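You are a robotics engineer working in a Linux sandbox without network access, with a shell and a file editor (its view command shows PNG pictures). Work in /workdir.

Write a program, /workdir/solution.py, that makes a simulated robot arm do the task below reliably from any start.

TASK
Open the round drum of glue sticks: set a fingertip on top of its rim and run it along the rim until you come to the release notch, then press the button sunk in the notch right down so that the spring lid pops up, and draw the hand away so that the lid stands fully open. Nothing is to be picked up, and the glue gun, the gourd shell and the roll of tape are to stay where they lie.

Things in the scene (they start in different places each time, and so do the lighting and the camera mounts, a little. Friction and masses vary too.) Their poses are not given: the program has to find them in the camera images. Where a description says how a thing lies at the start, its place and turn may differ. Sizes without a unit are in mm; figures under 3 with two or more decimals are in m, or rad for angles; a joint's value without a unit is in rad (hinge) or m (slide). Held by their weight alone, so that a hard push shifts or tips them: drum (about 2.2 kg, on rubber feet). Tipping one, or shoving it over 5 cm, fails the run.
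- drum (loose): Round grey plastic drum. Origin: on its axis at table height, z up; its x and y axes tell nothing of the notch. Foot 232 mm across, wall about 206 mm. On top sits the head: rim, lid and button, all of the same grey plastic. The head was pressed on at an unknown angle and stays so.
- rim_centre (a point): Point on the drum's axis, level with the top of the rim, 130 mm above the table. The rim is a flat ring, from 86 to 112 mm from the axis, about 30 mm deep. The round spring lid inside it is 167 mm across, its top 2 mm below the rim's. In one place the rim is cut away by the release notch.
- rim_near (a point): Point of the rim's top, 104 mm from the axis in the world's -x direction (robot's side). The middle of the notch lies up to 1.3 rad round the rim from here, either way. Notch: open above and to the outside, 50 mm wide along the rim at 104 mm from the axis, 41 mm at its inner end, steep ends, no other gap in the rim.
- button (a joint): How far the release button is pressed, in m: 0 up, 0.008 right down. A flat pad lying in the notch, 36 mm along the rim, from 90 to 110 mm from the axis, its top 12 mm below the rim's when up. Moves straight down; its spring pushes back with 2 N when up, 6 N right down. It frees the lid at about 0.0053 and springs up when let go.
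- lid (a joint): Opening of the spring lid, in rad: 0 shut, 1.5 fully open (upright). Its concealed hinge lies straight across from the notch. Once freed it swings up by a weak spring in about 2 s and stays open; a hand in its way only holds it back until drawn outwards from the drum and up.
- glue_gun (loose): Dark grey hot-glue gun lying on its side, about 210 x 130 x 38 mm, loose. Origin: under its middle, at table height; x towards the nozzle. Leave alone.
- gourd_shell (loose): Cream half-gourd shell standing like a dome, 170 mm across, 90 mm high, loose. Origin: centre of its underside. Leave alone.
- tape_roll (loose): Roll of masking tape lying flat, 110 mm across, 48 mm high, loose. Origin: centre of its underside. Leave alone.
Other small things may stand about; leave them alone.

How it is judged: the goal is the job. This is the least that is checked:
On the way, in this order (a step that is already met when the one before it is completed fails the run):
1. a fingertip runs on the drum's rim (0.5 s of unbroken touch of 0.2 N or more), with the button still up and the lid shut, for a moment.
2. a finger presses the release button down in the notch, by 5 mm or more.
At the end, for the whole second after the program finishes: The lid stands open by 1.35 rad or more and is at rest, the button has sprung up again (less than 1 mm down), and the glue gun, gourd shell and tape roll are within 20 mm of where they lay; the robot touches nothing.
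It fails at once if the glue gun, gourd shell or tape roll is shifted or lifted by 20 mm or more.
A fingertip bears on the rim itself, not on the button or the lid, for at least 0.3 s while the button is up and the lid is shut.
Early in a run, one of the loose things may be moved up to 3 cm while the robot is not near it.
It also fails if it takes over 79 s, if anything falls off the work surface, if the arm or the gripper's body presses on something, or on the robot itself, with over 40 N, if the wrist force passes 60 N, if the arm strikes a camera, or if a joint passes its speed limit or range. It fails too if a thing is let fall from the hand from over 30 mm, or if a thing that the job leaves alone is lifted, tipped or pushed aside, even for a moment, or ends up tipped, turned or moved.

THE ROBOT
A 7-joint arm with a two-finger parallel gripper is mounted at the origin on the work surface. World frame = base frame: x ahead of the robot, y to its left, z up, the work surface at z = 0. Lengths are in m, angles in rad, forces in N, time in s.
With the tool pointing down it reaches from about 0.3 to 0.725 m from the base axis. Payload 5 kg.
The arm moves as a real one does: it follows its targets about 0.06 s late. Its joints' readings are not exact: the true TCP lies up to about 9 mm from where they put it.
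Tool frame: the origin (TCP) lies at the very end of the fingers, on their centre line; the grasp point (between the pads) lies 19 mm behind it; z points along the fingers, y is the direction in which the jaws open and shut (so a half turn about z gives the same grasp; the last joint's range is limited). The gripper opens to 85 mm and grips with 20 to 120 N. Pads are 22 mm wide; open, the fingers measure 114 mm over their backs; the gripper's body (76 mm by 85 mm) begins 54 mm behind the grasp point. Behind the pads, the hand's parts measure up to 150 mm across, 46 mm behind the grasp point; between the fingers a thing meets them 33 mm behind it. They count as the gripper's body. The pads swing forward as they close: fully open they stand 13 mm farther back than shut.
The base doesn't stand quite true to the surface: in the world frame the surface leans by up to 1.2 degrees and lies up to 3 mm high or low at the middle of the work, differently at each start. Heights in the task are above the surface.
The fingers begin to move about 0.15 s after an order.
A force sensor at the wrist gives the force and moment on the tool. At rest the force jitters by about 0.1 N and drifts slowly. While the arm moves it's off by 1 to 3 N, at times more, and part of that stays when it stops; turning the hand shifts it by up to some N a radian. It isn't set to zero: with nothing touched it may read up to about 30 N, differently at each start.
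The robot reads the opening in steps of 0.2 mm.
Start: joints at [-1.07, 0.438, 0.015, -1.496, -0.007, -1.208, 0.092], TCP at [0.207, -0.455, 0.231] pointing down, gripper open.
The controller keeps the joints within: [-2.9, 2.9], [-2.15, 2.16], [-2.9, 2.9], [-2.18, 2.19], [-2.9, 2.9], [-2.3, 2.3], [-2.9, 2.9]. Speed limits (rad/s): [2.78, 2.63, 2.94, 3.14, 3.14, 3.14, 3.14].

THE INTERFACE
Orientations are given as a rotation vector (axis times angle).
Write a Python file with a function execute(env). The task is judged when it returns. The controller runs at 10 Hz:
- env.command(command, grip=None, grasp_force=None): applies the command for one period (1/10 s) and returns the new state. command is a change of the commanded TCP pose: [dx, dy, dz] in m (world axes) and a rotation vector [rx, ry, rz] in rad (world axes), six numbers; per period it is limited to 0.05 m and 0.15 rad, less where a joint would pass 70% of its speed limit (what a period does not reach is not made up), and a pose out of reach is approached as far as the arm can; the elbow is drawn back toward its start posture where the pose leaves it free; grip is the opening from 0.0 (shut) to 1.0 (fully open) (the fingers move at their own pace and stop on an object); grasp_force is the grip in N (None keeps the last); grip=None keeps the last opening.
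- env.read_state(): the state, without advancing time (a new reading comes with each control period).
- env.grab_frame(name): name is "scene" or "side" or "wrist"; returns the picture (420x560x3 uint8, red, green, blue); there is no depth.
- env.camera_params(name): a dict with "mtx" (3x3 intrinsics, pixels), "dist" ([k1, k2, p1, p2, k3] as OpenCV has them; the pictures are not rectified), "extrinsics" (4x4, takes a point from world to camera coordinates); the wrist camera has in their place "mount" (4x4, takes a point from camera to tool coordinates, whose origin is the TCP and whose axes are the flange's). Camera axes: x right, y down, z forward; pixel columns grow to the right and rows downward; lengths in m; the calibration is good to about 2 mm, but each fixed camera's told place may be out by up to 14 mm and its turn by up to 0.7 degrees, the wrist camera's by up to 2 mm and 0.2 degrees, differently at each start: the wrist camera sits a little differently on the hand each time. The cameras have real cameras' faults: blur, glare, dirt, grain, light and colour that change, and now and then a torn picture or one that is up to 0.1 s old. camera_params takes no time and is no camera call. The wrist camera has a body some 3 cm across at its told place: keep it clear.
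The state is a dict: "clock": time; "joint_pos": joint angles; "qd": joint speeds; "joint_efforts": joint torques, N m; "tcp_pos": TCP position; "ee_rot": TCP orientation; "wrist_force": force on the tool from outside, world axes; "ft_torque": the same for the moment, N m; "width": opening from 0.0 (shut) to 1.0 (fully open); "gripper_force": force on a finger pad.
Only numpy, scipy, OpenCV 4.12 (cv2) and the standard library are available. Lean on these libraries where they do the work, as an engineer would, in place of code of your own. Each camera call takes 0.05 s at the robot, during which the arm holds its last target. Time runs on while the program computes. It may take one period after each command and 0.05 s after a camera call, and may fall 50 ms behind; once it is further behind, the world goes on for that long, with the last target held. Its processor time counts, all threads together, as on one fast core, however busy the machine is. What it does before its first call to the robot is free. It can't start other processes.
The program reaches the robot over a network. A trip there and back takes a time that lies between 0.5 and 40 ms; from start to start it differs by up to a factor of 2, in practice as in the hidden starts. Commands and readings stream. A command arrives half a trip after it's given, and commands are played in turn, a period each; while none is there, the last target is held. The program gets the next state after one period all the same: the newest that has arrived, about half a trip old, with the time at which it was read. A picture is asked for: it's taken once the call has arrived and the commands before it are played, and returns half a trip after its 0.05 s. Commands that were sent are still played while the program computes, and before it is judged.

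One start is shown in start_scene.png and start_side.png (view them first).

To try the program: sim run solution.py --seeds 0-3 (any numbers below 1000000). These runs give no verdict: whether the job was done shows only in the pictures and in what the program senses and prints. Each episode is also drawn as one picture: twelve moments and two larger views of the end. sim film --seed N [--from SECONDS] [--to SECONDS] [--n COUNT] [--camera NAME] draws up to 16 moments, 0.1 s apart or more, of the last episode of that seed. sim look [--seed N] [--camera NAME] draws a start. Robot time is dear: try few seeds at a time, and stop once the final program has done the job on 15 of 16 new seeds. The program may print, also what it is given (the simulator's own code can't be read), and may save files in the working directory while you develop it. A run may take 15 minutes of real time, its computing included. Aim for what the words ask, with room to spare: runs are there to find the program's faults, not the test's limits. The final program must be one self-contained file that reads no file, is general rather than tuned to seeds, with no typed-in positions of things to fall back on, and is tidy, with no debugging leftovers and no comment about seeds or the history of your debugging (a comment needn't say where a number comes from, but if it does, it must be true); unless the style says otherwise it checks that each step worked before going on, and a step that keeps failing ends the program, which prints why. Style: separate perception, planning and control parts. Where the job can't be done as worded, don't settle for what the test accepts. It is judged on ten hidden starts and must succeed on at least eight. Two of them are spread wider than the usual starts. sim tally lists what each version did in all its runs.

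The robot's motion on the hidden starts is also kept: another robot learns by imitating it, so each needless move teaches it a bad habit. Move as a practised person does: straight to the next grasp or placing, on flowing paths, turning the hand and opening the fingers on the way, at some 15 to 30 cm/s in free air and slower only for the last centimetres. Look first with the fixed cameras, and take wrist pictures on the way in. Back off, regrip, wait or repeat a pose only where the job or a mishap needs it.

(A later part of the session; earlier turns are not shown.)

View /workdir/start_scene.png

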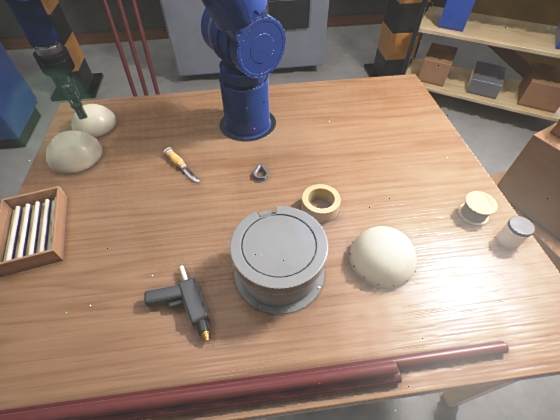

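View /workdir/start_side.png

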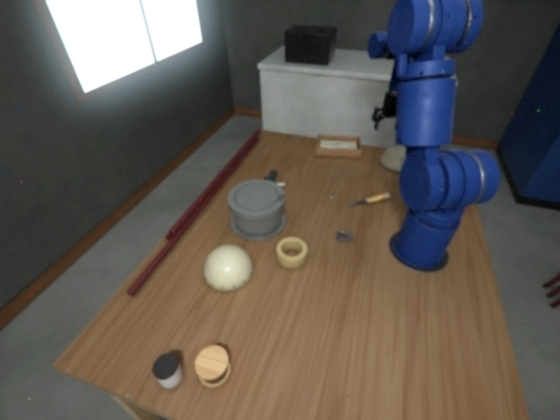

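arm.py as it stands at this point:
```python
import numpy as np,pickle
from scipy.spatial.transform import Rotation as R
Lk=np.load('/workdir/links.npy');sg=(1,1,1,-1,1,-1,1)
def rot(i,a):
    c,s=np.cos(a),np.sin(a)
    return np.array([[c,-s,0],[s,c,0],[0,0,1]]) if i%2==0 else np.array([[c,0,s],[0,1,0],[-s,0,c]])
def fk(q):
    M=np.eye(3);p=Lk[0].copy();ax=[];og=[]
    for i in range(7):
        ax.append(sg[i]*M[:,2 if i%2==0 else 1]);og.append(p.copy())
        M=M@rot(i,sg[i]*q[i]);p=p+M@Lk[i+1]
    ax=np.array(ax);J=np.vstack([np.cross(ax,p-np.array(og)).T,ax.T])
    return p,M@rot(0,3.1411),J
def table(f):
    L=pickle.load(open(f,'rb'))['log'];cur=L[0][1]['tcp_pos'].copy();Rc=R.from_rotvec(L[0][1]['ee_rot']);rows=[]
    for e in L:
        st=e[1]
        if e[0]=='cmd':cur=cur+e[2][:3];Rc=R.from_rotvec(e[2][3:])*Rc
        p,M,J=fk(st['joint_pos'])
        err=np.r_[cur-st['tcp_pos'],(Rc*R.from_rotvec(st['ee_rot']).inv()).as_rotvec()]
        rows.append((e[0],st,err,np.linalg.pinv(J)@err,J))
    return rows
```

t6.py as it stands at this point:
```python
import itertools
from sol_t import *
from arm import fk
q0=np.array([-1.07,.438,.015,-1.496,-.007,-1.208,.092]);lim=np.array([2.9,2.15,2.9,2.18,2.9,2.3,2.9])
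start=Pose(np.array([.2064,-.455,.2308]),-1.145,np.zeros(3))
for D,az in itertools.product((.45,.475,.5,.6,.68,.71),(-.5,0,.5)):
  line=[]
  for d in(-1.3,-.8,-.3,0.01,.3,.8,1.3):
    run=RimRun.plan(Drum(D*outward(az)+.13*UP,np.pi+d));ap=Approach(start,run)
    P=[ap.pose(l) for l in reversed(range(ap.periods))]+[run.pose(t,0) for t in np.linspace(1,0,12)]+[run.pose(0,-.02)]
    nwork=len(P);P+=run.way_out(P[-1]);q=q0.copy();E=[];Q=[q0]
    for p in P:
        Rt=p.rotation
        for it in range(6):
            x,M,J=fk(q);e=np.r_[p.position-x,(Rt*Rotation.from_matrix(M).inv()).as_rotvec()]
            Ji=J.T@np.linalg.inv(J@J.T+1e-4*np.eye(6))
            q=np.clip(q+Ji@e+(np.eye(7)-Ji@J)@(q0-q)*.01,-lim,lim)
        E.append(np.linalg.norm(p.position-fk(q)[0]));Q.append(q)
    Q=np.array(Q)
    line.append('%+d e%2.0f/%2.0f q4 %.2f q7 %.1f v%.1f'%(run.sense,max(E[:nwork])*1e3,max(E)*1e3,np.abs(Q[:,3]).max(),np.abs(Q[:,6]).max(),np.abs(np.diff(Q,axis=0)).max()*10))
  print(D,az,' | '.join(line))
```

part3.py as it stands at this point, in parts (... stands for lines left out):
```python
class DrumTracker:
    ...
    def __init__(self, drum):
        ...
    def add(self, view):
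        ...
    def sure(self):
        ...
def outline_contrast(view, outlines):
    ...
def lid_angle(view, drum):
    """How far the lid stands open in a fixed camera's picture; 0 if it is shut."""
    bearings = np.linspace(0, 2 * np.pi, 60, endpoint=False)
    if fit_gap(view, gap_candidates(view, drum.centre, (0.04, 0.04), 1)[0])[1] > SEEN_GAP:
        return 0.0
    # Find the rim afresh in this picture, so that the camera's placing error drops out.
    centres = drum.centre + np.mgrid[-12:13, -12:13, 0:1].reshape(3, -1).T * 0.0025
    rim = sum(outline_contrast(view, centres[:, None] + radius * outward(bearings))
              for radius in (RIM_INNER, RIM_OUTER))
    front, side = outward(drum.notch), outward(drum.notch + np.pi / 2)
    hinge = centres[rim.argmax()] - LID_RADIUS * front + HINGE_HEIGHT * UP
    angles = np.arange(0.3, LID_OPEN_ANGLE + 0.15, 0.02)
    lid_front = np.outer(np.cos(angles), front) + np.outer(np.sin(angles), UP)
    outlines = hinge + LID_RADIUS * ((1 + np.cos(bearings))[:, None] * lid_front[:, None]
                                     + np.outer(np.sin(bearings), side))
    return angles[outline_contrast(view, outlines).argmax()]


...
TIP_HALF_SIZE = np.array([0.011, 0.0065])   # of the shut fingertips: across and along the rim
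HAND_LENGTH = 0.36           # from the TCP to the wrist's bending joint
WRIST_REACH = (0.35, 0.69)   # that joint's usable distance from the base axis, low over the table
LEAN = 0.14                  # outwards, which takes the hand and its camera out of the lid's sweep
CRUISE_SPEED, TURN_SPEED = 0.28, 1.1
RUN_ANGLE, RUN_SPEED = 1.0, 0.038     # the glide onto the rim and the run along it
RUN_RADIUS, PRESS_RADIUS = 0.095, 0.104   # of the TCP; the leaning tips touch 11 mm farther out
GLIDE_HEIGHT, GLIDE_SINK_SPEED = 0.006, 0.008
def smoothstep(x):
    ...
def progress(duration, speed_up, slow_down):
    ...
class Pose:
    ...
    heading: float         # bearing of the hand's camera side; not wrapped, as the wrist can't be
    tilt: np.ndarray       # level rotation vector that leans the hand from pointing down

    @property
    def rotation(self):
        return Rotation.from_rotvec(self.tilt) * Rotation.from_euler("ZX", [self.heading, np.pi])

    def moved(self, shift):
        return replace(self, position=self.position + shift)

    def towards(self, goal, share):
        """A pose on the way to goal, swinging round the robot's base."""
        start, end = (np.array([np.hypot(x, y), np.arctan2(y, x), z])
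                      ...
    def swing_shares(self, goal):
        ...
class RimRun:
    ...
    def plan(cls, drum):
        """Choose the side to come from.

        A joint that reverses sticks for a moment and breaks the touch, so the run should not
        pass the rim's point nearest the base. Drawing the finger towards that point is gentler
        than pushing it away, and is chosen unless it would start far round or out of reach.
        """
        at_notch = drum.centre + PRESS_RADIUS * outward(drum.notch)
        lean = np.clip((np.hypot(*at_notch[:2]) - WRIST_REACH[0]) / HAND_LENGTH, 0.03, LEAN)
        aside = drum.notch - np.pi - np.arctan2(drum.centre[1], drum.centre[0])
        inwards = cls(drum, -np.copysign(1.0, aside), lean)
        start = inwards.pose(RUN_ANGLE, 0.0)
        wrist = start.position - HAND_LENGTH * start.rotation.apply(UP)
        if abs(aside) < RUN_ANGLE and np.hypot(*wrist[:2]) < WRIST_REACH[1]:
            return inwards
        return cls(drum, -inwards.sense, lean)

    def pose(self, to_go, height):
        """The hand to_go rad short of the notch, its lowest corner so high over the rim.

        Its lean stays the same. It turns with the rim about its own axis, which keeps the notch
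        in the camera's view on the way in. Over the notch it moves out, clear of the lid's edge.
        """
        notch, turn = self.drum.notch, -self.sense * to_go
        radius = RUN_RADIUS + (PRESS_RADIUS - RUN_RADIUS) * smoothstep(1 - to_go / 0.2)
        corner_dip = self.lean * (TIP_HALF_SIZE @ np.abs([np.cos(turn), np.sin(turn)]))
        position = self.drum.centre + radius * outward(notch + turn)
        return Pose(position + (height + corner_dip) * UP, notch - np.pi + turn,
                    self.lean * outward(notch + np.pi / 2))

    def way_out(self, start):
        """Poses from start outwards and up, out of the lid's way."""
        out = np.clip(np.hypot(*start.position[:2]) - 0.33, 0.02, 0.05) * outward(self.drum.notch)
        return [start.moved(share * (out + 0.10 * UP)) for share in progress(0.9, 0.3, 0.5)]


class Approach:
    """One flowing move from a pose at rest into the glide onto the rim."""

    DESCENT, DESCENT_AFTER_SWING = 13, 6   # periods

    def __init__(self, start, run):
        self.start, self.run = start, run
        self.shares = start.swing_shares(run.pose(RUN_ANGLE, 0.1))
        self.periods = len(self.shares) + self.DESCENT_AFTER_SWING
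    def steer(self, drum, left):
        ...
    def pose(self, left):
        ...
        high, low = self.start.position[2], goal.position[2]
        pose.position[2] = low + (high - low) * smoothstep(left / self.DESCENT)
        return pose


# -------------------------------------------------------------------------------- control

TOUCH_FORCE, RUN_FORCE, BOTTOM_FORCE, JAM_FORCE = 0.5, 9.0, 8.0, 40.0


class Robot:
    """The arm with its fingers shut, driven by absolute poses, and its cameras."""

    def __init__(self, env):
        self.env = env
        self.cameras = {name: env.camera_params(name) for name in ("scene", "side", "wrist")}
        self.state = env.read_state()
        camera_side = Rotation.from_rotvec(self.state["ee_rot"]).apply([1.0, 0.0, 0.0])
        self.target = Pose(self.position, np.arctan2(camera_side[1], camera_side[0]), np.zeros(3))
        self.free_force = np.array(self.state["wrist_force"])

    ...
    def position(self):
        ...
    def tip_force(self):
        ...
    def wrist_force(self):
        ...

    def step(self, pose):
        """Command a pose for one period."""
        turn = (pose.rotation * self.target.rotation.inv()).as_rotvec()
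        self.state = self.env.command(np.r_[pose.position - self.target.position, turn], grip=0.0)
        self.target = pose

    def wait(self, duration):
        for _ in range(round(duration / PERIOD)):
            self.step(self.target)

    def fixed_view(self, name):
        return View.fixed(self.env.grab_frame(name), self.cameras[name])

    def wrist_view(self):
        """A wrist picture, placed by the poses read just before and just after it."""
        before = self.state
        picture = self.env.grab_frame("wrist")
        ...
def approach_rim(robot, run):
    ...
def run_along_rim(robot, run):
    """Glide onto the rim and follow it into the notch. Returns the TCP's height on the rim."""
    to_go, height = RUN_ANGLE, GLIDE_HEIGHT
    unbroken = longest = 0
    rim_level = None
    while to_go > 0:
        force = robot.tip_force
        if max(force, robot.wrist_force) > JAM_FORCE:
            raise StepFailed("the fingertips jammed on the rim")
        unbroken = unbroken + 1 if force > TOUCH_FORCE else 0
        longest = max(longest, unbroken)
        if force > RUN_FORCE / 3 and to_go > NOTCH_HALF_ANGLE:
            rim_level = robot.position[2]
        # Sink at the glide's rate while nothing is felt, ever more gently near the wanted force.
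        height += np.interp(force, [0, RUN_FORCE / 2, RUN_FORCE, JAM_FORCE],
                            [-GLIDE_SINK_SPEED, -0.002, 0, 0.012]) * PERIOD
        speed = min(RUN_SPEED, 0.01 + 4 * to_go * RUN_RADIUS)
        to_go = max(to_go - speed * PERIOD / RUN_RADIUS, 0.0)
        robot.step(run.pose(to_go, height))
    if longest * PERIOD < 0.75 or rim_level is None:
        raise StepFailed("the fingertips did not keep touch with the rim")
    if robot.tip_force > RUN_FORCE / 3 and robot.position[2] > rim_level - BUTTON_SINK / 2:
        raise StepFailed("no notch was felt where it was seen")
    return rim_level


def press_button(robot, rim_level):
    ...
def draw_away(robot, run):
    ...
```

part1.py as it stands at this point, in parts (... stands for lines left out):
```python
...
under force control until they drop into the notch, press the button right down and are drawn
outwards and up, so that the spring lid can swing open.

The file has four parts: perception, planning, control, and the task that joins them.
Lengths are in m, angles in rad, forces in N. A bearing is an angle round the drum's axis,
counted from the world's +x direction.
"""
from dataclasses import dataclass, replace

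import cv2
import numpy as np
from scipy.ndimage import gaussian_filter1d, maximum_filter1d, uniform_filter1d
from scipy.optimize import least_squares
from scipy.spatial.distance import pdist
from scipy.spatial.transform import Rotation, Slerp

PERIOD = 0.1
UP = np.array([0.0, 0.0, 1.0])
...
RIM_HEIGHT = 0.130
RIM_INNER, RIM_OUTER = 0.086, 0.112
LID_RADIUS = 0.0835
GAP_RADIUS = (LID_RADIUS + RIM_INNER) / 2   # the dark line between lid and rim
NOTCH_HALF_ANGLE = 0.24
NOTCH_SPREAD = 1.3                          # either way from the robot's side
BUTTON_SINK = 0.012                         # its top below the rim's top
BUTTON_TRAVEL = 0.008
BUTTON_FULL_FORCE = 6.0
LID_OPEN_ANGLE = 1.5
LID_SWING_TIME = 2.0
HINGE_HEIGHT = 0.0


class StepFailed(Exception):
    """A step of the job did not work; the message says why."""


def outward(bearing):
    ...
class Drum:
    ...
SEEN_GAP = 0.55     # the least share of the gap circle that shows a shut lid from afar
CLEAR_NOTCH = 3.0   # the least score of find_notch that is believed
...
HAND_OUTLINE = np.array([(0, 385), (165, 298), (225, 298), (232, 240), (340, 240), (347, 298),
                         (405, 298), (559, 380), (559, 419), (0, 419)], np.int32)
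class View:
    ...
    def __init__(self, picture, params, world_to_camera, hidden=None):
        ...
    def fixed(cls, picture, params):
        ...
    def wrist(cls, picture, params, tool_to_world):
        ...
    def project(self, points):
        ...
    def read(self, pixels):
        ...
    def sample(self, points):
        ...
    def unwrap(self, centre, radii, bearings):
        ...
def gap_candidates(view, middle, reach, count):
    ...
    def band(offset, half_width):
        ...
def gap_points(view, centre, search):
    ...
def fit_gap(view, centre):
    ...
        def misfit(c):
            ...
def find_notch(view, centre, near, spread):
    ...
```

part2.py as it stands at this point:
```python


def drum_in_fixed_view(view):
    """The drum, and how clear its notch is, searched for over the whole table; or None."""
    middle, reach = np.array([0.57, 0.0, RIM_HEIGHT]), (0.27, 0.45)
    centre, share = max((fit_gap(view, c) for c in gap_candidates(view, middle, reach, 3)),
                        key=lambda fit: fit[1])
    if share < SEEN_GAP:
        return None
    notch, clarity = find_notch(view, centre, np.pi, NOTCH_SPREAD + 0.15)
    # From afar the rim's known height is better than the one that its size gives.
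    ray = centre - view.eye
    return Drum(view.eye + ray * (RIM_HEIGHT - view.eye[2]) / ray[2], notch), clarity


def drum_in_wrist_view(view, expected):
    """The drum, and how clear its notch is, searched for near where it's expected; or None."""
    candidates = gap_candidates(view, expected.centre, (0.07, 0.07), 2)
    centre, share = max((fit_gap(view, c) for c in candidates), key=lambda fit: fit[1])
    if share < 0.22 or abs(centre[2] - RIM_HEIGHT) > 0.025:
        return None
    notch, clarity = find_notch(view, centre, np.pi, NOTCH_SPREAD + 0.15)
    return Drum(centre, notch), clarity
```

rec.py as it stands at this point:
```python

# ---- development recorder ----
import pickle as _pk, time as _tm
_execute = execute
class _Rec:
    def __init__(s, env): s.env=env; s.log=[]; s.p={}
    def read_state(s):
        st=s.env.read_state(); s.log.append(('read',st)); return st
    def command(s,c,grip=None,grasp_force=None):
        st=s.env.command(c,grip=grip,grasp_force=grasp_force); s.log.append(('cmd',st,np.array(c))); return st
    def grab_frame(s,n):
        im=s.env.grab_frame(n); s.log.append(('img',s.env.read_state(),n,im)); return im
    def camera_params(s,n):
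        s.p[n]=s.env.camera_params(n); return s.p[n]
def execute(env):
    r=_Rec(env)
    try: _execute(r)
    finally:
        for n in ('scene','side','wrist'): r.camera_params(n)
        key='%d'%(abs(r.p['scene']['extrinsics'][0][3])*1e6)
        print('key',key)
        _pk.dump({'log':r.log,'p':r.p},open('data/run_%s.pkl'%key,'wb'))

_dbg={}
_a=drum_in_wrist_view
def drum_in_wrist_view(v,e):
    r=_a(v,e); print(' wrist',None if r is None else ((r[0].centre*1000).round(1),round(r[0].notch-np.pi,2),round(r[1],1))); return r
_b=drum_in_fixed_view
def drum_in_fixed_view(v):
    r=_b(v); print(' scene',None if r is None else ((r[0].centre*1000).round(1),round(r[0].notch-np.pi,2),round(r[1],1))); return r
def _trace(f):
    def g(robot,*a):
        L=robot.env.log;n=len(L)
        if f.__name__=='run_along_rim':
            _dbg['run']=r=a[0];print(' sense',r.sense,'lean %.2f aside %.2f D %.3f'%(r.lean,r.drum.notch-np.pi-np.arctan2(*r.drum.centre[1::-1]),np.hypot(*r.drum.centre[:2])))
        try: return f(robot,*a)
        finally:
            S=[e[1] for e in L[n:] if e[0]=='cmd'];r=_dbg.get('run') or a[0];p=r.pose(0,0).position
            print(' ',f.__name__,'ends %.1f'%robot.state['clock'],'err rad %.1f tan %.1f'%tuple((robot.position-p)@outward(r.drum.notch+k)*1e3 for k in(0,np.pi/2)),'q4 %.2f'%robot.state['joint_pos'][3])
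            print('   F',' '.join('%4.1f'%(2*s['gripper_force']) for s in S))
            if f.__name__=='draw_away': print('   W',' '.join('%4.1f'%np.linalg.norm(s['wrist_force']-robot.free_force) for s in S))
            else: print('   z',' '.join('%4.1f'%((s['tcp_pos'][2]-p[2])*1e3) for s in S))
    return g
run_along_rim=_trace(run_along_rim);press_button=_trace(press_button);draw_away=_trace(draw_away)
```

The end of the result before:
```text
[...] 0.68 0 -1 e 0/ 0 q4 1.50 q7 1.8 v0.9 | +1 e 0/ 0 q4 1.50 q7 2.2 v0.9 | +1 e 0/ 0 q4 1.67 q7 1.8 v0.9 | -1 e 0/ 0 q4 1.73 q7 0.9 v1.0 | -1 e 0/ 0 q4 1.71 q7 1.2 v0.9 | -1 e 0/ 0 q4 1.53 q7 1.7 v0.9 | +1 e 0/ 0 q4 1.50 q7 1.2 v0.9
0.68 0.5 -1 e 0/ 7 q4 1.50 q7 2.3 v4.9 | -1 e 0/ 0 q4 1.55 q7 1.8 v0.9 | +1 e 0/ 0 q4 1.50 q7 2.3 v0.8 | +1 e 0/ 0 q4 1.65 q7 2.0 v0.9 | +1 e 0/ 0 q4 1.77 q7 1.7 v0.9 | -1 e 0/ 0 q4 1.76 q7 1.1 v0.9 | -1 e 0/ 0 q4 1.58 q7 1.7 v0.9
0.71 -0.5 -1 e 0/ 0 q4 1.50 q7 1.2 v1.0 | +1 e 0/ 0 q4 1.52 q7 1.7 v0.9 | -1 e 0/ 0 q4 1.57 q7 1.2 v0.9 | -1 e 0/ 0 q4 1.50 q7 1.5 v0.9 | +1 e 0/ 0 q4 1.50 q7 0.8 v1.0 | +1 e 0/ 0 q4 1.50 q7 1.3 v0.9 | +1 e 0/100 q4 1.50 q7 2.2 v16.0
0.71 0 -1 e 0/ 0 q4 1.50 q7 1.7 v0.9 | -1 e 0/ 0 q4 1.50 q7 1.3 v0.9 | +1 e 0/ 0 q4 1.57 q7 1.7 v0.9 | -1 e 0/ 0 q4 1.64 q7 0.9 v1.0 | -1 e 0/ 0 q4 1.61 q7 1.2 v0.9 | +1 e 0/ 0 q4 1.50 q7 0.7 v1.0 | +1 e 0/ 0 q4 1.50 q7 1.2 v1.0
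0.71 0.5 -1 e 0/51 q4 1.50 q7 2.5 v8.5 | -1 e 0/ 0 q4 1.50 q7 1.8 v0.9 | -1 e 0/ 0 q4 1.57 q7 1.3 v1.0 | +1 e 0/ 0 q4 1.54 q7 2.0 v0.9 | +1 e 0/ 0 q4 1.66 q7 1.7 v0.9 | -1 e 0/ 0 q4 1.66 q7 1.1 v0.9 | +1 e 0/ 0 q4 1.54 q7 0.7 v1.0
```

```bash
cd /workdir; python3 - <<'E'
import pickle,glob,numpy as np
from arm import *
np.set_printoptions(precision=2,suppress=True,linewidth=200)
q0=np.array([-1.07,.438,.015,-1.496,-.007,-1.208,.092])
for f in ['old/run_86804.pkl']+glob.glob('data/run_*.pkl'):
    L=[e for e in pickle.load(open(f,'rb'))['log'] if e[0]=='cmd']
    print(f);print(np.array([e[1]['joint_pos'] for e in L[::8]]))
    for name,W in(('all',np.ones(7)),('q3',np.eye(7)[2]),('no1,7',np.array([0,1,1,1,1,1,0]))):
      for g in(0,.01,.03,.1,.3):
        q=q0.copy();err=[]
        for e in L:
            st=e[1];Rt=R.from_rotvec(st['ee_rot'])
            for it in range(3):
                x,M,J=fk(q);d=np.r_[st['tcp_pos']-x,(Rt*R.from_matrix(M).inv()).as_rotvec()];Ji=np.linalg.pinv(J)
                q=q+Ji@d+(np.eye(7)-Ji@J)@(W*(q0-q))*g*(it==0)
            err.append(q[2]-st['joint_pos'][2])
        print(name,g,round(np.abs(err).max(),3),end='; ')
      print()
E
```

```text
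old/run_86804.pkl
[[-1.07  0.44  0.02 -1.5  -0.01 -1.21  0.09]
 [-0.76  0.43  0.05 -1.5  -0.02 -1.21  0.53]
 [-0.12  0.41  0.12 -1.5  -0.05 -1.23  1.41]
 [ 0.46  0.4   0.18 -1.5  -0.07 -1.25  2.2 ]
 [ 0.65  0.4   0.16 -1.49 -0.07 -1.26  2.41]
 [ 0.68  0.46  0.11 -1.57 -0.05 -1.13  2.4 ]]
all 0 0.166; all 0.01 0.171; all 0.03 0.177; all 0.1 0.195; all 0.3 0.216; 
q3 0 0.166; q3 0.01 0.129; q3 0.03 0.072; q3 0.1 0.038; q3 0.3 0.126; 
no1,7 0 0.166; no1,7 0.01 0.12; no1,7 0.03 0.053; no1,7 0.1 0.053; no1,7 0.3 0.126; 
data/run_47516.pkl
[[-1.07  0.44  0.02 -1.5  -0.01 -1.21  0.09]
 [-0.86  0.44  0.11 -1.5  -0.07 -1.18  0.12]
 [-0.49  0.45  0.21 -1.47 -0.19 -1.17  0.18]
 [-0.21  0.54  0.24 -1.46 -0.28 -1.12  0.24]
 [-0.1   0.63  0.12 -1.53 -0.25 -0.96  0.4 ]
 [ 0.01  0.68  0.03 -1.46 -0.19 -0.97  0.72]
 [ 0.07  0.74 -0.03 -1.36 -0.14 -1.01  1.04]
 [ 0.12  0.8  -0.05 -1.25 -0.12 -1.06  1.37]
 [ 0.12  0.82 -0.03 -1.25 -0.13 -1.04  1.42]
 [ 0.15  0.73 -0.01 -1.22 -0.14 -1.18  1.47]
 [ 0.17  0.69  0.02 -1.19 -0.16 -1.25  1.49]]
all 0 0.201; all 0.01 0.193; all 0.03 0.182; all 0.1 0.16; all 0.3 0.139; 
q3 0 0.201; q3 0.01 0.161; q3 0.03 0.101; q3 0.1 0.032; q3 0.3 0.153; 
no1,7 0 0.201; no1,7 0.01 0.143; no1,7 0.03 0.063; no1,7 0.1 0.073; no1,7 0.3 0.181; 
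data/run_93530.pkl
[[-1.07  0.44  0.02 -1.5  -0.01 -1.21  0.09]
 [-0.98  0.44  0.17 -1.48 -0.05 -1.22 -0.26]
 [-0.81  0.44  0.37 -1.47 -0.1  -1.23 -0.81]
 [-0.58  0.45  0.51 -1.47 -0.14 -1.19 -1.36]
 [-0.38  0.51  0.48 -1.52 -0.17 -1.05 -1.66]
 [-0.28  0.57  0.31 -1.59 -0.1  -0.9  -1.57]
 [-0.18  0.55  0.16 -1.65  0.01 -0.85 -1.34]
 [-0.07  0.52  0.04 -1.7   0.09 -0.81 -1.07]
 [ 0.02  0.5  -0.05 -1.77  0.16 -0.77 -0.8 ]
 [ 0.01  0.52 -0.04 -1.79  0.16 -0.73 -0.8 ]
 [-0.03  0.32 -0.07 -1.77  0.15 -0.97 -0.84]
 [-0.03  0.31 -0.07 -1.76  0.14 -0.97 -0.84]]
all 0 0.526; all 0.01 0.569; all 0.03 0.61; all 0.1 0.633; all 0.3 0.625; 
q3 0 0.526; q3 0.01 0.357; q3 0.03 0.18; q3 0.1 0.124; q3 0.3 0.372; 
no1,7 0 0.526; no1,7 0.01 0.33; no1,7 0.03 0.142; no1,7 0.1 0.137; no1,7 0.3 0.331;
```

```bash
cd /workdir; python3 - <<'E'
s=open('t6.py').read()
s=s.replace("(q0-q)*.01,-lim,lim)","(np.eye(7)[2]*(q0-q))*.07*(it==0),-lim-1,lim+1)").replace("np.linspace(1,0,12)]+[run.pose(0,-.02)]","np.linspace(1,0,26)]+[run.pose(0,h) for h in np.linspace(0,-.02,6)]")
s=s.replace("'%+d e%2.0f/%2.0f q4 %.2f q7 %.1f v%.1f'%(run.sense,max(E[:nwork])*1e3,max(E)*1e3,np.abs(Q[:,3]).max(),","'%+d e%1.0f q4 %.2f %.2f %.2f q7 %.1f v%.1f'%(run.sense,max(E)*1e3,np.abs(Q[:ap.periods,3]).max(),np.abs(Q[ap.periods:nwork,3]).max(),np.abs(Q[nwork:,3]).max(),")
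s=s.replace("(-1.3,-.8,-.3,0.01,.3,.8,1.3)","(-1.3,-.6,0.01,.6,1.3)").replace("(.45,.475,.5,.6,.68,.71)","(.45,.475,.5,.53,.68,.71)")
open('t6.py','w').write(s)
E
python3 t6.py
```

```text
0.45 -0.5 +1 e0 q4 1.74 2.13 2.13 q7 2.3 v1.5 | +1 e0 q4 1.94 2.20 2.20 q7 1.6 v1.0 | -1 e0 q4 1.87 2.09 2.10 q7 1.7 v0.9 | +1 e0 q4 2.14 2.15 1.99 q7 1.5 v0.6 | +1 e0 q4 1.96 1.95 1.68 q7 2.1 v0.7
0.45 0 -1 e0 q4 2.19 2.20 1.92 q7 1.9 v0.6 | +1 e0 q4 1.82 2.16 2.17 q7 2.1 v0.9 | -1 e0 q4 2.03 2.17 2.17 q7 1.1 v0.7 | -1 e0 q4 1.87 2.09 2.09 q7 1.7 v0.8 | +1 e0 q4 2.12 2.13 1.91 q7 1.7 v0.6
0.45 0.5 -1 e0 q4 2.04 2.03 1.66 q7 2.3 v0.6 | -1 e0 q4 2.27 2.27 2.03 q7 1.8 v0.6 | +1 e0 q4 1.87 2.17 2.18 q7 2.0 v0.6 | -1 e0 q4 2.03 2.17 2.18 q7 1.2 v0.7 | -1 e0 q4 1.85 2.05 2.06 q7 1.9 v0.7
0.475 -0.5 +1 e0 q4 1.69 2.09 2.09 q7 2.3 v1.5 | +1 e0 q4 1.89 2.16 2.17 q7 1.6 v1.0 | -1 e0 q4 1.84 2.06 2.07 q7 1.7 v0.9 | +1 e0 q4 2.07 2.08 1.92 q7 1.5 v0.6 | +1 e0 q4 1.89 1.88 1.60 q7 2.0 v0.7
0.475 0 -1 e0 q4 2.12 2.12 1.83 q7 1.9 v0.6 | +1 e0 q4 1.80 2.16 2.16 q7 2.2 v0.9 | -1 e0 q4 1.99 2.12 2.13 q7 1.1 v0.6 | -1 e0 q4 1.84 2.06 2.06 q7 1.8 v0.8 | +1 e0 q4 2.06 2.06 1.84 q7 1.7 v0.6
0.475 0.5 -1 e0 q4 1.97 1.95 1.57 q7 2.3 v0.6 | -1 e0 q4 2.20 2.20 1.95 q7 1.7 v0.6 | +1 e0 q4 1.86 2.18 2.18 q7 2.1 v0.7 | -1 e0 q4 1.99 2.13 2.13 q7 1.2 v0.6 | -1 e0 q4 1.79 1.99 2.00 q7 2.0 v0.7
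0.5 -0.5 +1 e0 q4 1.60 2.02 2.02 q7 2.3 v1.4 | +1 e0 q4 1.90 2.17 2.18 q7 1.6 v1.1 | -1 e0 q4 1.79 2.02 2.02 q7 1.7 v0.9 | +1 e0 q4 2.01 2.01 1.86 q7 1.5 v0.6 | +1 e0 q4 1.82 1.81 1.52 q7 2.0 v0.7
0.5 0 -1 e0 q4 2.05 2.05 1.75 q7 1.9 v0.6 | +1 e0 q4 1.74 2.11 2.11 q7 2.2 v0.9 | -1 e0 q4 1.99 2.12 2.13 q7 1.1 v0.6 | -1 e0 q4 1.78 1.99 2.00 q7 1.8 v0.8 | +1 e0 q4 1.99 1.99 1.77 q7 1.6 v0.6
0.5 0.5 -1 e0 q4 1.89 1.87 1.48 q7 2.3 v0.6 | -1 e0 q4 2.12 2.12 1.87 q7 1.7 v0.6 | +1 e0 q4 1.82 2.15 2.15 q7 2.1 v0.7 | -1 e0 q4 1.98 2.12 2.13 q7 1.2 v0.6 | -1 e0 q4 1.71 1.92 1.93 q7 2.0 v0.7
0.53 -0.5 +1 e0 q4 1.50 1.92 1.93 q7 2.3 v1.4 | +1 e0 q4 1.81 2.10 2.11 q7 1.6 v1.0 | -1 e0 q4 1.70 1.93 1.93 q7 1.7 v0.9 | +1 e0 q4 1.92 1.93 1.77 q7 1.4 v0.5 | +1 e0 q4 1.73 1.72 1.41 q7 2.0 v0.7
0.53 0 -1 e0 q4 1.95 1.95 1.65 q7 1.8 v0.5 | +1 e0 q4 1.63 2.02 2.02 q7 2.1 v0.9 | -1 e0 q4 1.91 2.04 2.05 q7 1.1 v0.6 | -1 e0 q4 1.69 1.91 1.91 q7 1.8 v0.8 | +1 e0 q4 1.91 1.91 1.68 q7 1.6 v0.5
0.53 0.5 -1 e0 q4 1.79 1.77 1.36 q7 2.2 v0.6 | -1 e0 q4 2.03 2.03 1.77 q7 1.7 v0.5 | +1 e0 q4 1.71 2.06 2.06 q7 2.1 v0.6 | -1 e0 q4 1.90 2.04 2.05 q7 1.2 v0.6 | -1 e0 q4 1.62 1.83 1.84 q7 1.9 v0.6
0.68 -0.5 +1 e0 q4 1.50 1.39 1.39 q7 2.2 v1.1 | +1 e0 q4 1.50 1.62 1.65 q7 1.5 v0.9 | -1 e0 q4 1.50 1.43 1.45 q7 1.6 v0.9 | +1 e0 q4 1.50 1.44 1.22 q7 1.3 v0.5 | +1 e4 q4 1.50 1.17 0.56 q7 1.9 v5.0
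0.68 0 -1 e0 q4 1.50 1.42 1.03 q7 1.7 v0.5 | +1 e0 q4 1.50 1.50 1.51 q7 2.0 v0.7 | -1 e0 q4 1.50 1.54 1.59 q7 1.0 v0.5 | -1 e0 q4 1.50 1.40 1.42 q7 1.7 v0.7 | +1 e0 q4 1.50 1.40 1.08 q7 1.5 v0.5
0.68 0.5 -1 e6 q4 1.50 1.17 0.50 q7 2.3 v5.9 | -1 e0 q4 1.52 1.50 1.18 q7 1.5 v0.5 | +1 e0 q4 1.50 1.55 1.56 q7 1.9 v0.5 | -1 e0 q4 1.50 1.54 1.59 q7 1.1 v0.5 | -1 e0 q4 1.50 1.30 1.31 q7 1.9 v0.6
0.71 -0.5 -1 e0 q4 1.50 1.40 1.22 q7 1.1 v0.4 | +1 e0 q4 1.50 1.50 1.54 q7 1.5 v0.8 | -1 e0 q4 1.50 1.31 1.34 q7 1.6 v0.9 | +1 e0 q4 1.50 1.32 1.08 q7 1.3 v0.5 | +1 e35 q4 1.50 1.02 0.77 q7 2.1 v8.5
0.71 0 -1 e0 q4 1.50 1.29 0.86 q7 1.7 v0.5 | +1 e0 q4 1.50 1.37 1.39 q7 2.0 v0.7 | -1 e0 q4 1.50 1.43 1.49 q7 1.0 v0.5 | -1 e0 q4 1.50 1.28 1.30 q7 1.7 v0.7 | +1 e0 q4 1.50 1.28 0.92 q7 1.5 v0.5
0.71 0.5 -1 e122 q4 1.50 1.02 1.46 q7 2.8 v18.2 | -1 e0 q4 1.50 1.38 1.04 q7 1.5 v0.5 | +1 e0 q4 1.50 1.42 1.45 q7 1.9 v0.5 | -1 e0 q4 1.50 1.43 1.48 q7 1.1 v0.5 | +1 e0 q4 1.50 1.41 1.29 q7 0.9 v0.5
```

```bash
cd /workdir; python3 - <<'E'
s=open('part3.py').read()
a=s.index("        at_notch = drum.centre");b=s.index("    def pose(self, to_go")
s=s[:a]+'''        aside = drum.notch - np.pi - np.arctan2(drum.centre[1], drum.centre[0])
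        run = cls(drum, -np.copysign(1.0, aside), LEAN)
        if abs(aside) > RUN_ANGLE or run.pose(RUN_ANGLE, 0.0).wrist_reach > WRIST_REACH[1]:
            run.sense = -run.sense
        cramped = WRIST_REACH[0] - min(run.pose(to_go, 0.0).wrist_reach
                                       for to_go in np.linspace(0, RUN_ANGLE, 5))
        run.lean = np.clip(LEAN - cramped / HAND_LENGTH, 0.02, LEAN)
        return run

'''+s[b:]
s=s.replace('''    def moved(self, shift):''','''    @property
    def wrist_reach(self):
        wrist = self.position - HAND_LENGTH * self.rotation.apply([0.0, 0.0, 1.0])
        return np.hypot(*wrist[:2])

    def moved(self, shift):''')
a=s.index("        out = np.clip(np.hypot(*start");b=s.index("class Approach")
s=s[:a]+'''        out = np.clip(np.hypot(*start.position[:2]) - 0.33, 0.02, 0.05)
        shift = out * outward(self.drum.notch) + 0.10 * UP
        overreach = max(start.moved(shift).wrist_reach - WRIST_REACH[1], 0.0)
        back = -overreach * outward(np.arctan2(start.position[1], start.position[0]))
        return [start.moved(share * shift + share ** 2 * back) for share in progress(0.9, 0.3, 0.5)]


def survey_pose(drum):
    """A pose from which the wrist camera sees all the rim where the notch can be."""
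    return RimRun.plan(Drum(drum.centre, np.pi)).pose(0.0, 0.13)


'''+s[b:]
s=s.replace("- LID_RADIUS * front + HINGE_HEIGHT * UP","- HINGE_BEHIND * front + HINGE_ABOVE * UP")
s=s.replace('for name in ("scene", "side", "wrist")}','for name in ("scene", "wrist")}').replace('''    def fixed_view(self, name):
        return View.fixed(self.env.grab_frame(name), self.cameras[name])''','''    def scene_view(self):
        return View.fixed(self.env.grab_frame("scene"), self.cameras["scene"])''')
s=s.replace('''    def wait(self, duration):''','''    def swing_to(self, goal):
        start = self.target
        for share in start.swing_shares(goal):
            self.step(start.towards(goal, share))

    def wait(self, duration):''')
s=s.replace("JAM_FORCE = 0.5, 9.0, 8.0, 40.0","JAM_FORCE = 0.5, 9.0, 8.0, 40.0\nMIN_RUN_TIME = 0.7   # of unbroken touch along the rim")
s=s.replace("longest * PERIOD < 0.75 or","(longest - 0.5) * PERIOD < MIN_RUN_TIME or")
open('part3.py','w').write(s)
s=open('part1.py').read()
s=s.replace("HINGE_HEIGHT = 0.0\n","HINGE_BEHIND, HINGE_ABOVE = 0.078, 0.003    # the rim's centre; fitted to pictures of the open lid\n").replace("BUTTON_FULL_FORCE = 6.0\n","").replace("LID_OPEN_ANGLE = 1.5\n","LID_FULL_ANGLE, LID_OPEN_ANGLE = 1.5, 1.35\n")
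open('part1.py','w').write(s)
s=open('part3.py').read().replace("LID_OPEN_ANGLE + 0.15","LID_FULL_ANGLE + 0.15");open('part3.py','w').write(s)
E
cat > part4.py <<'E'


# ----------------------------------------------------------------------------------- task

ATTEMPTS = 3


def find_drum(robot):
    """The drum from the scene camera, which is asked again only if its picture is unclear."""
    sightings = []
    for _ in range(4):
        sighting = drum_in_fixed_view(robot.scene_view())
        if sighting is not None:
            sightings.append(sighting)
            if sighting.clarity >= CLEAR_NOTCH:
                break
    if not sightings:
        raise StepFailed("the scene camera shows no shut drum")
    return max(sightings, key=lambda sighting: sighting.clarity).drum


def find_drum_again(robot, drum):
    """After a mishap, look at the drum afresh from above."""
    robot.swing_to(survey_pose(drum))
    tracker = DrumTracker(drum)
    for _ in range(4):
        tracker.add(robot.wrist_view())
        if tracker.sure:
            return tracker.drum
    return find_drum(robot)


def settled_lid_angle(robot, drum):
    """Watch the lid, with the hand drawn away, until it stands open and still or is seen shut."""
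    robot.wait(LID_SWING_TIME / 2)
    last = lid_angle(robot.scene_view(), drum)
    for _ in range(10):
        robot.wait(0.4)
        angle = lid_angle(robot.scene_view(), drum)
        if abs(angle - last) < 0.05 and (angle == 0 or angle >= LID_OPEN_ANGLE):
            break
        last = angle
    return angle


def try_to_open(robot, run):
    """One go at the job. Returns the lid's angle; StepFailed means that the lid is still shut."""
    trouble = "the lid stayed shut after the press"
    try:
        approach_rim(robot, run)
        rim_level = run_along_rim(robot, run)
        try:
            press_button(robot, rim_level)
        except StepFailed as failure:   # a press that fell short may have freed the lid even so
            trouble = str(failure)
    finally:
        draw_away(robot, run)
    angle = settled_lid_angle(robot, run.drum)
    if angle == 0:
        raise StepFailed(trouble)
    return angle


def open_drum(robot):
    drum = find_drum(robot)
    for attempt in range(1, ATTEMPTS + 1):
        run = RimRun.plan(drum)
        try:
            return try_to_open(robot, run)
        except StepFailed as failure:
            if attempt == ATTEMPTS:
                raise
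            print(f"Attempt {attempt} failed: {failure}.")
        drum = find_drum_again(robot, run.drum)


def execute(env):
    try:
        angle = open_drum(Robot(env))
    except StepFailed as failure:
        print(f"Stopped: {failure}.")
        return
    if angle >= LID_OPEN_ANGLE:
        print(f"Done: the lid stands open at about {angle:.2f} rad.")
    else:
        print(f"Stopped: the lid was freed but is seen at only {angle:.2f} rad.")
E
python3 - <<'E'
s=open('/workdir/part2.py').read()
s=s.replace("The drum, and how clear its notch is, searched","A Sighting of the drum, searched")
s=s.replace("return Drum(view.eye + ray * (RIM_HEIGHT - view.eye[2]) / ray[2], notch), clarity","return Sighting(Drum(view.eye + ray * (RIM_HEIGHT - view.eye[2]) / ray[2], notch), clarity)").replace("return Drum(centre, notch), clarity","return Sighting(Drum(centre, notch), clarity)")
s='''

class Sighting(NamedTuple):
    drum: Drum
    clarity: float   # of its notch
'''+s
open('/workdir/part2.py','w').write(s)
s=open('/workdir/part1.py').read().replace("import dataclass, replace\n","import dataclass, replace\nfrom typing import NamedTuple\n");open('/workdir/part1.py','w').write(s)
s=open('/workdir/rec.py').read()
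s+='''
_c=lid_angle
def lid_angle(v,d):
    r=_c(v,d); print(' lid %.2f'%r,end=''); return r
'''
s=s.replace("round(r[0].notch-np.pi,2),round(r[1],1))","'%.2f %.1f'%(r[0].notch-np.pi,r[1]))")
open('/workdir/rec.py','w').write(s)
E
cat part[1-4].py > solution.py; cp solution.py sol_t.py; python3 t6.py | head -9; cat solution.py rec.py > dev.py; sim run dev.py --seeds 0,1,12,37,22,5
```

```text
0.45 -0.5 +1 e0 q4 1.77 2.16 2.16 q7 2.3 v1.6 | +1 e0 q4 1.92 2.19 2.19 q7 1.6 v1.0 | -1 e0 q4 1.89 2.11 2.12 q7 1.7 v0.9 | +1 e0 q4 2.14 2.14 1.99 q7 1.5 v0.6 | +1 e0 q4 1.96 1.95 1.68 q7 2.1 v0.7
0.45 0 -1 e0 q4 2.19 2.20 1.92 q7 1.9 v0.6 | +1 e0 q4 1.86 2.20 2.21 q7 2.2 v0.9 | -1 e0 q4 2.02 2.16 2.16 q7 1.1 v0.7 | -1 e0 q4 1.90 2.11 2.12 q7 1.8 v0.8 | +1 e0 q4 2.12 2.13 1.91 q7 1.7 v0.6
0.45 0.5 -1 e0 q4 2.04 2.03 1.66 q7 2.3 v0.6 | -1 e0 q4 2.24 2.25 2.01 q7 1.7 v0.6 | +1 e0 q4 1.90 2.21 2.21 q7 2.1 v0.7 | -1 e0 q4 2.02 2.16 2.17 q7 1.2 v0.7 | -1 e0 q4 1.86 2.06 2.07 q7 2.0 v0.7
0.475 -0.5 +1 e0 q4 1.69 2.09 2.09 q7 2.3 v1.5 | +1 e0 q4 1.90 2.17 2.17 q7 1.6 v1.0 | -1 e0 q4 1.86 2.08 2.09 q7 1.8 v1.0 | +1 e0 q4 2.07 2.08 1.92 q7 1.5 v0.6 | +1 e0 q4 1.89 1.88 1.60 q7 2.0 v0.7
0.475 0 -1 e0 q4 2.12 2.12 1.83 q7 1.9 v0.6 | +1 e0 q4 1.82 2.18 2.18 q7 2.2 v0.9 | -1 e0 q4 1.99 2.12 2.13 q7 1.1 v0.6 | -1 e0 q4 1.85 2.07 2.07 q7 1.8 v0.8 | +1 e0 q4 2.06 2.06 1.84 q7 1.7 v0.6
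0.475 0.5 -1 e0 q4 1.97 1.95 1.57 q7 2.3 v0.6 | -1 e0 q4 2.20 2.20 1.95 q7 1.7 v0.6 | +1 e0 q4 1.89 2.21 2.21 q7 2.1 v0.7 | -1 e0 q4 1.99 2.13 2.13 q7 1.2 v0.6 | -1 e0 q4 1.79 1.99 2.00 q7 2.0 v0.7
0.5 -0.5 +1 e0 q4 1.60 2.02 2.02 q7 2.3 v1.4 | +1 e0 q4 1.90 2.18 2.18 q7 1.6 v1.1 | -1 e0 q4 1.79 2.02 2.02 q7 1.7 v0.9 | +1 e0 q4 2.01 2.01 1.86 q7 1.5 v0.6 | +1 e0 q4 1.82 1.81 1.52 q7 2.0 v0.7
0.5 0 -1 e0 q4 2.05 2.05 1.75 q7 1.9 v0.6 | +1 e0 q4 1.74 2.11 2.11 q7 2.2 v0.9 | -1 e0 q4 1.99 2.12 2.13 q7 1.1 v0.6 | -1 e0 q4 1.78 1.99 2.00 q7 1.8 v0.8 | +1 e0 q4 1.99 1.99 1.77 q7 1.6 v0.6
0.5 0.5 -1 e0 q4 1.89 1.87 1.48 q7 2.3 v0.6 | -1 e0 q4 2.12 2.12 1.87 q7 1.7 v0.6 | +1 e0 q4 1.82 2.15 2.15 q7 2.1 v0.7 | -1 e0 q4 1.98 2.12 2.13 q7 1.2 v0.6 | -1 e0 q4 1.71 1.92 1.93 q7 2.0 v0.7
seed 0: ran (11.08 s, 0.06 s of it while the program computed)
  peaks (forces smoothed over 0.04 s; joint_speed as a share of its limit): {'wrist_N': 15.89, 'joint_speed': 0.24}
  printed:
     scene (array([637. , -73.7, 130. ]), '0.67 4.5')
     wrist (array([646.8, -62.8, 126.5]), '0.69 16.5')
     wrist (array([646.1, -63.5, 125.3]), '0.69 16.5')
     sense -1.0 lean 0.14 aside 0.79 D 0.650
      run_along_rim ends 6.8 err rad 0.7 tan 1.1 q4 -1.46
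       F  3.5  0.0  0.0  0.0  0.0  0.0  0.0  1.7  4.4  5.6  6.3  6.7  7.1  7.8  8.2  8.9  8.5  9.0  8.4  8.9  6.6  0.0  0.0  0.0  0.0  0.0
       z  0.9  1.4  3.2  4.2  3.7  2.7  1.8  1.1  0.9  0.8  0.8  0.8  0.8  0.8  0.8  0.8  0.8  0.8  0.8  0.7  0.3 -0.4 -1.3 -2.1 -2.8 -3.2
      press_button ends 7.3 err rad -0.4 tan 0.7 q4 -1.47
       F  0.0  0.0  0.0  3.3  5.2 15.9
       z -4.0 -4.9 -7.4 -12.4 -17.1 -19.3
      draw_away ends 8.2 err rad 50.0 tan 0.1 q4 -1.45
       F 15.5  5.3  0.6  0.0  0.0  0.0  0.0  0.0  0.0
       W 15.6  7.1  1.3  1.1  0.4  1.6  0.8  1.7  1.4
     lid 1.46 lid 1.48Done: the lid stands open at about 1.48 rad.
    key 75461
seed 1: ran (17.08 s, 0.05 s of it while the program computed)
  peaks (forces smoothed over 0.04 s; joint_speed as a share of its limit): {'wrist_N': 37.31, 'joint_speed': 0.42}
  printed:
     scene (array([538.1, 148.6, 130. ]), '-0.09 7.3')
     wrist (array([519.1, 169. , 116.9]), '-0.08 18.3')
     wrist (array([522.5, 158.4, 123.6]), '-0.08 17.0')
     wrist (array([522.8, 158.4, 123. ]), '-0.12 9.9')
     sense 1.0 lean 0.14 aside -0.37 D 0.546
      run_along_rim ends 4.7 err rad -52.6 tan -79.4 q4 -1.71
       F 40.4
       z  2.3
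      draw_away ends 5.6 err rad 0.5 tan -77.4 q4 -1.70
       F 11.8  0.0  0.0  0.0  0.0  0.0  0.0  0.0  0.0
       W 17.5  1.3  1.2  1.1  0.9  1.0  0.4  0.5  0.7
    Attempt 1 failed: the fingertips jammed on the rim.
     wrist (array([520.6, 159.8, 124.6]), '-0.08 21.2')
     wrist (array([520.6, 160. , 124.6]), '-0.08 21.4')
     wrist (array([522.4, 159. , 122.8]), '-0.08 20.1')
     wrist (array([522.2, 158.3, 122.9]), '-0.07 19.0')
     sense 1.0 lean 0.14 aside -0.37 D 0.546
      run_along_rim ends 12.5 err rad 2.7 tan 1.1 q4 -1.97
       F 36.4  9.2  6.1  6.3  7.9  9.4 10.0  9.4 10.1 10.0 10.7 10.0 10.3 10.2 10.2 11.5 11.4 10.6 10.9  9.9  5.9  0.0  0.0  0.0  0.0  0.0
       z  2.6  3.2  3.6  3.7  3.7  3.7  3.8  3.9  3.9  4.0  4.1  4.2  4.2  4.3  4.4  4.4  4.5  4.5  4.6  4.5  4.4  3.8  2.9  2.1  1.5  1.0
      press_button ends 13.4 err rad -0.1 tan 0.9 q4 -1.98
       F  0.0  0.0  0.0  0.0  4.8  5.4  5.8  5.9 12.2
       z  1.1  1.0 -1.5 -6.2 -10.6 -13.2 -14.2 -14.7 -15.3
      draw_away ends 14.3 err rad 50.8 tan 0.2 q4 -1.95
       F 15.0  4.1  0.0  0.0  0.0  0.0  0.0  0.0  0.0
       W 19.3  7.5  1.6  1.3  1.2  1.8  1.0  1.4  0.9
     lid 1.54 lid 1.52Done: the lid stands open at about 1.52 rad.
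    key 65176
seed 12: ran (12.17 s, 0.05 s of it while the program computed)
  peaks (forces smoothed over 0.04 s; joint_speed as a share of its limit): {'wrist_N': 18.19, 'joint_speed': 0.21}
  printed:
     scene (array([474.8, 255.6, 130. ]), '-0.02 4.8')
     wrist (array([455.6, 265.5, 123.2]), '0.00 11.0')
     wrist (array([455.5, 265.5, 123.5]), '0.00 10.5')
     sense 1.0 lean 0.14 aside -0.53 D 0.527
      run_along_rim ends 7.5 err rad 1.4 tan 0.3 q4 -2.02
       F  0.0  5.7  3.7  3.3  4.7  6.4  7.0  7.0  7.0  7.3  8.1  8.0  7.7  7.7  8.2  8.2  8.3  8.6  9.1  8.2  7.7  0.0  0.0  0.0  0.0  0.0
       z  1.2 -0.5 -0.4 -0.3 -0.4 -0.5 -0.5 -0.4 -0.4 -0.4 -0.4 -0.4 -0.3 -0.3 -0.3 -0.3 -0.2 -0.2 -0.1 -0.2 -0.5 -0.8 -1.4 -2.1 -2.8 -3.3
      press_button ends 8.4 err rad 1.2 tan 1.6 q4 -2.02
       F  0.0  0.0  0.0  0.0  4.0  4.5  5.0  5.2 11.2
       z -3.1 -2.7 -5.0 -10.1 -14.7 -17.7 -19.0 -19.7 -20.4
      draw_away ends 9.3 err rad 50.8 tan 0.6 q4 -1.97
       F 14.8  4.2  0.7  0.0  0.0  0.0  0.0  0.0  0.0
       W 17.5  6.5  1.3  1.1  1.5  1.4  0.3  0.9  0.9
     lid 1.50 lid 1.50Done: the lid stands open at about 1.50 rad.
    key 86804
seed 37: ran (11.96 s, 0.05 s of it while the program computed)
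  peaks (forces smoothed over 0.04 s; joint_speed as a share of its limit): {'wrist_N': 18.03, 'joint_speed': 0.2}
  printed:
     scene (array([587.8, 131.4, 130. ]), '-0.22 1.5')
     scene (array([587.8, 131.4, 130. ]), '-0.22 1.6')
     scene (array([587.8, 131.3, 130. ]), '-0.38 1.3')
     scene (array([587.8, 131.4, 130. ]), '-0.22 1.5')
     wrist (array([569.2, 133.9, 118.5]), '-0.43 12.5')
     wrist (array([569.1, 132.8, 118.9]), '-0.43 12.6')
     sense 1.0 lean 0.14 aside -0.66 D 0.585
      run_along_rim ends 7.4 err rad 2.9 tan -1.0 q4 -1.80
       F 16.9  2.6  1.4  3.7  6.8  7.3  7.5  8.1  8.2  8.5  9.6  9.9 10.3 10.0 10.4 11.0 11.1 11.2 11.0  9.5  8.5  0.0  0.0  0.0  0.0  0.0
       z  1.7  2.4  2.6  2.5  2.4  2.3  2.4  2.5  2.5  2.6  2.6  2.7  2.7  2.8  2.9  3.0  3.0  3.1  3.2  3.1  2.9  2.1  1.3  0.4 -0.4 -0.7
      press_button ends 8.2 err rad -0.2 tan 1.0 q4 -1.81
       F  0.0  0.0  0.0  1.6  4.5  5.1  6.1 12.2
       z -0.4  0.3 -2.6 -8.2 -12.9 -15.5 -16.4 -16.8
      draw_away ends 9.1 err rad 50.3 tan 0.2 q4 -1.77
       F 12.9  5.0  0.7  0.0  0.0  0.0  0.0  0.0  0.0
       W 18.4  7.7  1.6  1.1  0.3  0.7  1.7  0.8  0.4
     lid 1.50 lid 1.50Done: the lid stands open at about 1.50 rad.
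    key 107504
seed 22: ran (24.74 s)
  peaks (forces smoothed over 0.04 s; joint_speed as a share of its limit): {'wrist_N': 32.93, 'joint_speed': 0.47}
  printed:
     scene (array([ 482.4, -196.8,  130. ]), '-0.31 3.5')
     wrist (array([ 494.2, -197.1,  123.9]), '-0.32 11.7')
     wrist (array([ 493.4, -198. ,  122.5]), '-0.33 11.6')
     sense -1.0 lean 0.14 aside 0.06 D 0.532
      run_along_rim ends 5.8 err rad -0.7 tan 4.8 q4 -1.96
       F  0.9  8.4 14.5 23.8 26.8 20.9 16.0 13.8 12.8 11.8 11.9 12.0 10.9 10.1 10.1 10.0  7.4  6.1  4.2  1.9  0.8  5.5 15.1 19.7 14.4 12.1
       z  5.0  4.5  4.2  4.0  3.9  4.0  4.2  4.3  4.3  4.4  4.4  4.4  4.4  4.5  4.5  4.5  4.5  4.5  4.6  4.7  4.8  4.5  4.2  4.0  4.2  4.2
      draw_away ends 6.7 err rad 50.9 tan 0.3 q4 -1.95
       F  9.5  0.0  0.0  0.0  0.0  0.0  0.0  0.0  0.0
       W  9.4  1.1  1.8  0.8  1.6  0.5  1.3  0.9  0.6
    Attempt 1 failed: no notch was felt where it was seen.
     wrist (array([ 486. , -173.3,  125.5]), '-0.57 13.0')
     wrist (array([ 486. , -173.3,  125.7]), '-0.57 12.6')
     wrist (array([ 484.4, -173.9,  121.8]), '-0.57 8.8')
     wrist (array([ 484.1, -174.5,  121.4]), '-0.56 8.3')
     sense 1.0 lean 0.14 aside -0.22 D 0.515
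      run_along_rim ends 11.4 err rad -51.8 tan -79.6 q4 -1.77
       F 40.8
       z  3.2
      draw_away ends 12.3 err rad 0.7 tan -78.6 q4 -1.78
       F  5.6  0.0  0.0  0.0  0.0  0.0  0.0  0.0  0.0
       W  7.7  1.3  1.7  0.9  1.2  0.8  0.5  0.5  0.9
    Attempt 2 failed: the fingertips jammed on the rim.
     wrist (array([ 485.8, -173.1,  125.3]), '-0.56 13.1')
     wrist (array([ 485.8, -173.1,  125.3]), '-0.57 13.2')
     wrist (array([ 484.7, -173.9,  122. ]), '-0.57 9.3')
     wrist (array([ 484.1, -174.4,  121.5]), '-0.56 8.6')
     sense 1.0 lean 0.14 aside -0.22 D 0.515
      run_along_rim ends 20.1 err rad 1.0 tan -0.2 q4 -2.07
       F 11.2  6.1  4.6  5.0  6.6  7.7  8.9  8.9  9.7  9.8 10.7 10.3 10.5 10.9 10.3 11.6 11.4 11.4 12.0 10.5  7.6  0.0  0.0  0.0  0.0  0.0
       z  3.9  4.0  4.2  4.3  4.3  4.3  4.3  4.4  4.4  4.5  4.5  4.6  4.7  4.7  4.8  4.8  4.9  5.0  5.0  5.0  4.8  4.3  3.6  2.9  2.2  1.6
      press_button ends 21.0 err rad -0.1 tan 0.4 q4 -2.08
       F  0.0  0.0  0.0  3.4  4.4  4.7  5.0  5.0 12.0
       z  1.5  0.6 -3.2 -8.0 -11.7 -13.4 -13.9 -14.3 -15.0
      draw_away ends 21.9 err rad 51.3 tan -0.5 q4 -2.06
       F 14.4  4.0  0.0  0.0  0.0  0.0  0.0  0.0  0.0
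       W 18.1  5.9  1.6  1.0  0.6  1.1  1.0  0.8  0.5
     lid 1.54 lid 1.54Done: the lid stands open at about 1.54 rad.
    key 89752
seed 5: ran (16.49 s)
  peaks (forces smoothed over 0.04 s; joint_speed as a share of its limit): {'wrist_N': 52.57, 'joint_speed': 0.2}
  printed:
     scene (array([559.4, 179.9, 130. ]), '-1.33 4.2')
     wrist (array([558.5, 191.4, 123.9]), '-1.33 15.2')
     wrist (array([558.4, 190.8, 123.4]), '-1.33 15.9')
      draw_away ends 5.3 err rad -6.4 tan 79.5 q4 -1.40
       F 37.5  0.0  0.0  0.0  0.0  0.0  0.0  0.0  0.0
       W 45.4  0.9  2.0  1.1  1.3  1.2  1.5  0.9  0.4
    Attempt 1 failed: the fingertips met the drum sooner than expected.
     wrist (array([560. , 192.2, 125. ]), '-1.34 16.2')
     wrist (array([560. , 192.2, 125. ]), '-1.34 16.1')
     wrist (array([559.8, 191.8, 122.7]), '-1.34 17.4')
     wrist (array([559.2, 191.1, 122.1]), '-1.34 17.0')
      draw_away ends 10.2 err rad -6.1 tan 79.7 q4 -1.35
       F 39.4  0.0  0.0  0.0  0.0  0.0  0.0  0.0  0.0
       W 48.3  1.8  1.4  1.7  0.5  1.1  1.0  0.5  0.5
    Attempt 2 failed: the fingertips met the drum sooner than expected.
     wrist (array([560.5, 192.5, 124.9]), '-1.35 16.2')
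     wrist (array([560.6, 192.6, 125. ]), '-1.35 16.4')
     wrist (array([560.2, 192.2, 122.7]), '-1.34 17.4')
     wrist (array([559.5, 191.7, 121.8]), '-1.34 17.2')
      draw_away ends 15.2 err rad -4.8 tan 80.0 q4 -1.34
       F 43.7  1.1  0.0  0.0  0.0  0.0  0.0  0.0  0.0
       W 52.5  2.3  1.9  1.2  1.2  0.5  1.3  0.8  0.6
    Stopped: the fingertips met the drum sooner than expected.
    key 46904
seed 0 drawn, picture: /workdir/pics/film_18_0.png
seed 1 drawn, picture: /workdir/pics/film_18_1.png
seed 5 drawn, picture: /workdir/pics/film_18_5.png
seed 12 drawn, picture: /workdir/pics/film_18_12.png
seed 22 drawn, picture: /workdir/pics/film_18_22.png
seed 37 drawn, picture: /workdir/pics/film_18_37.png
6 run
```

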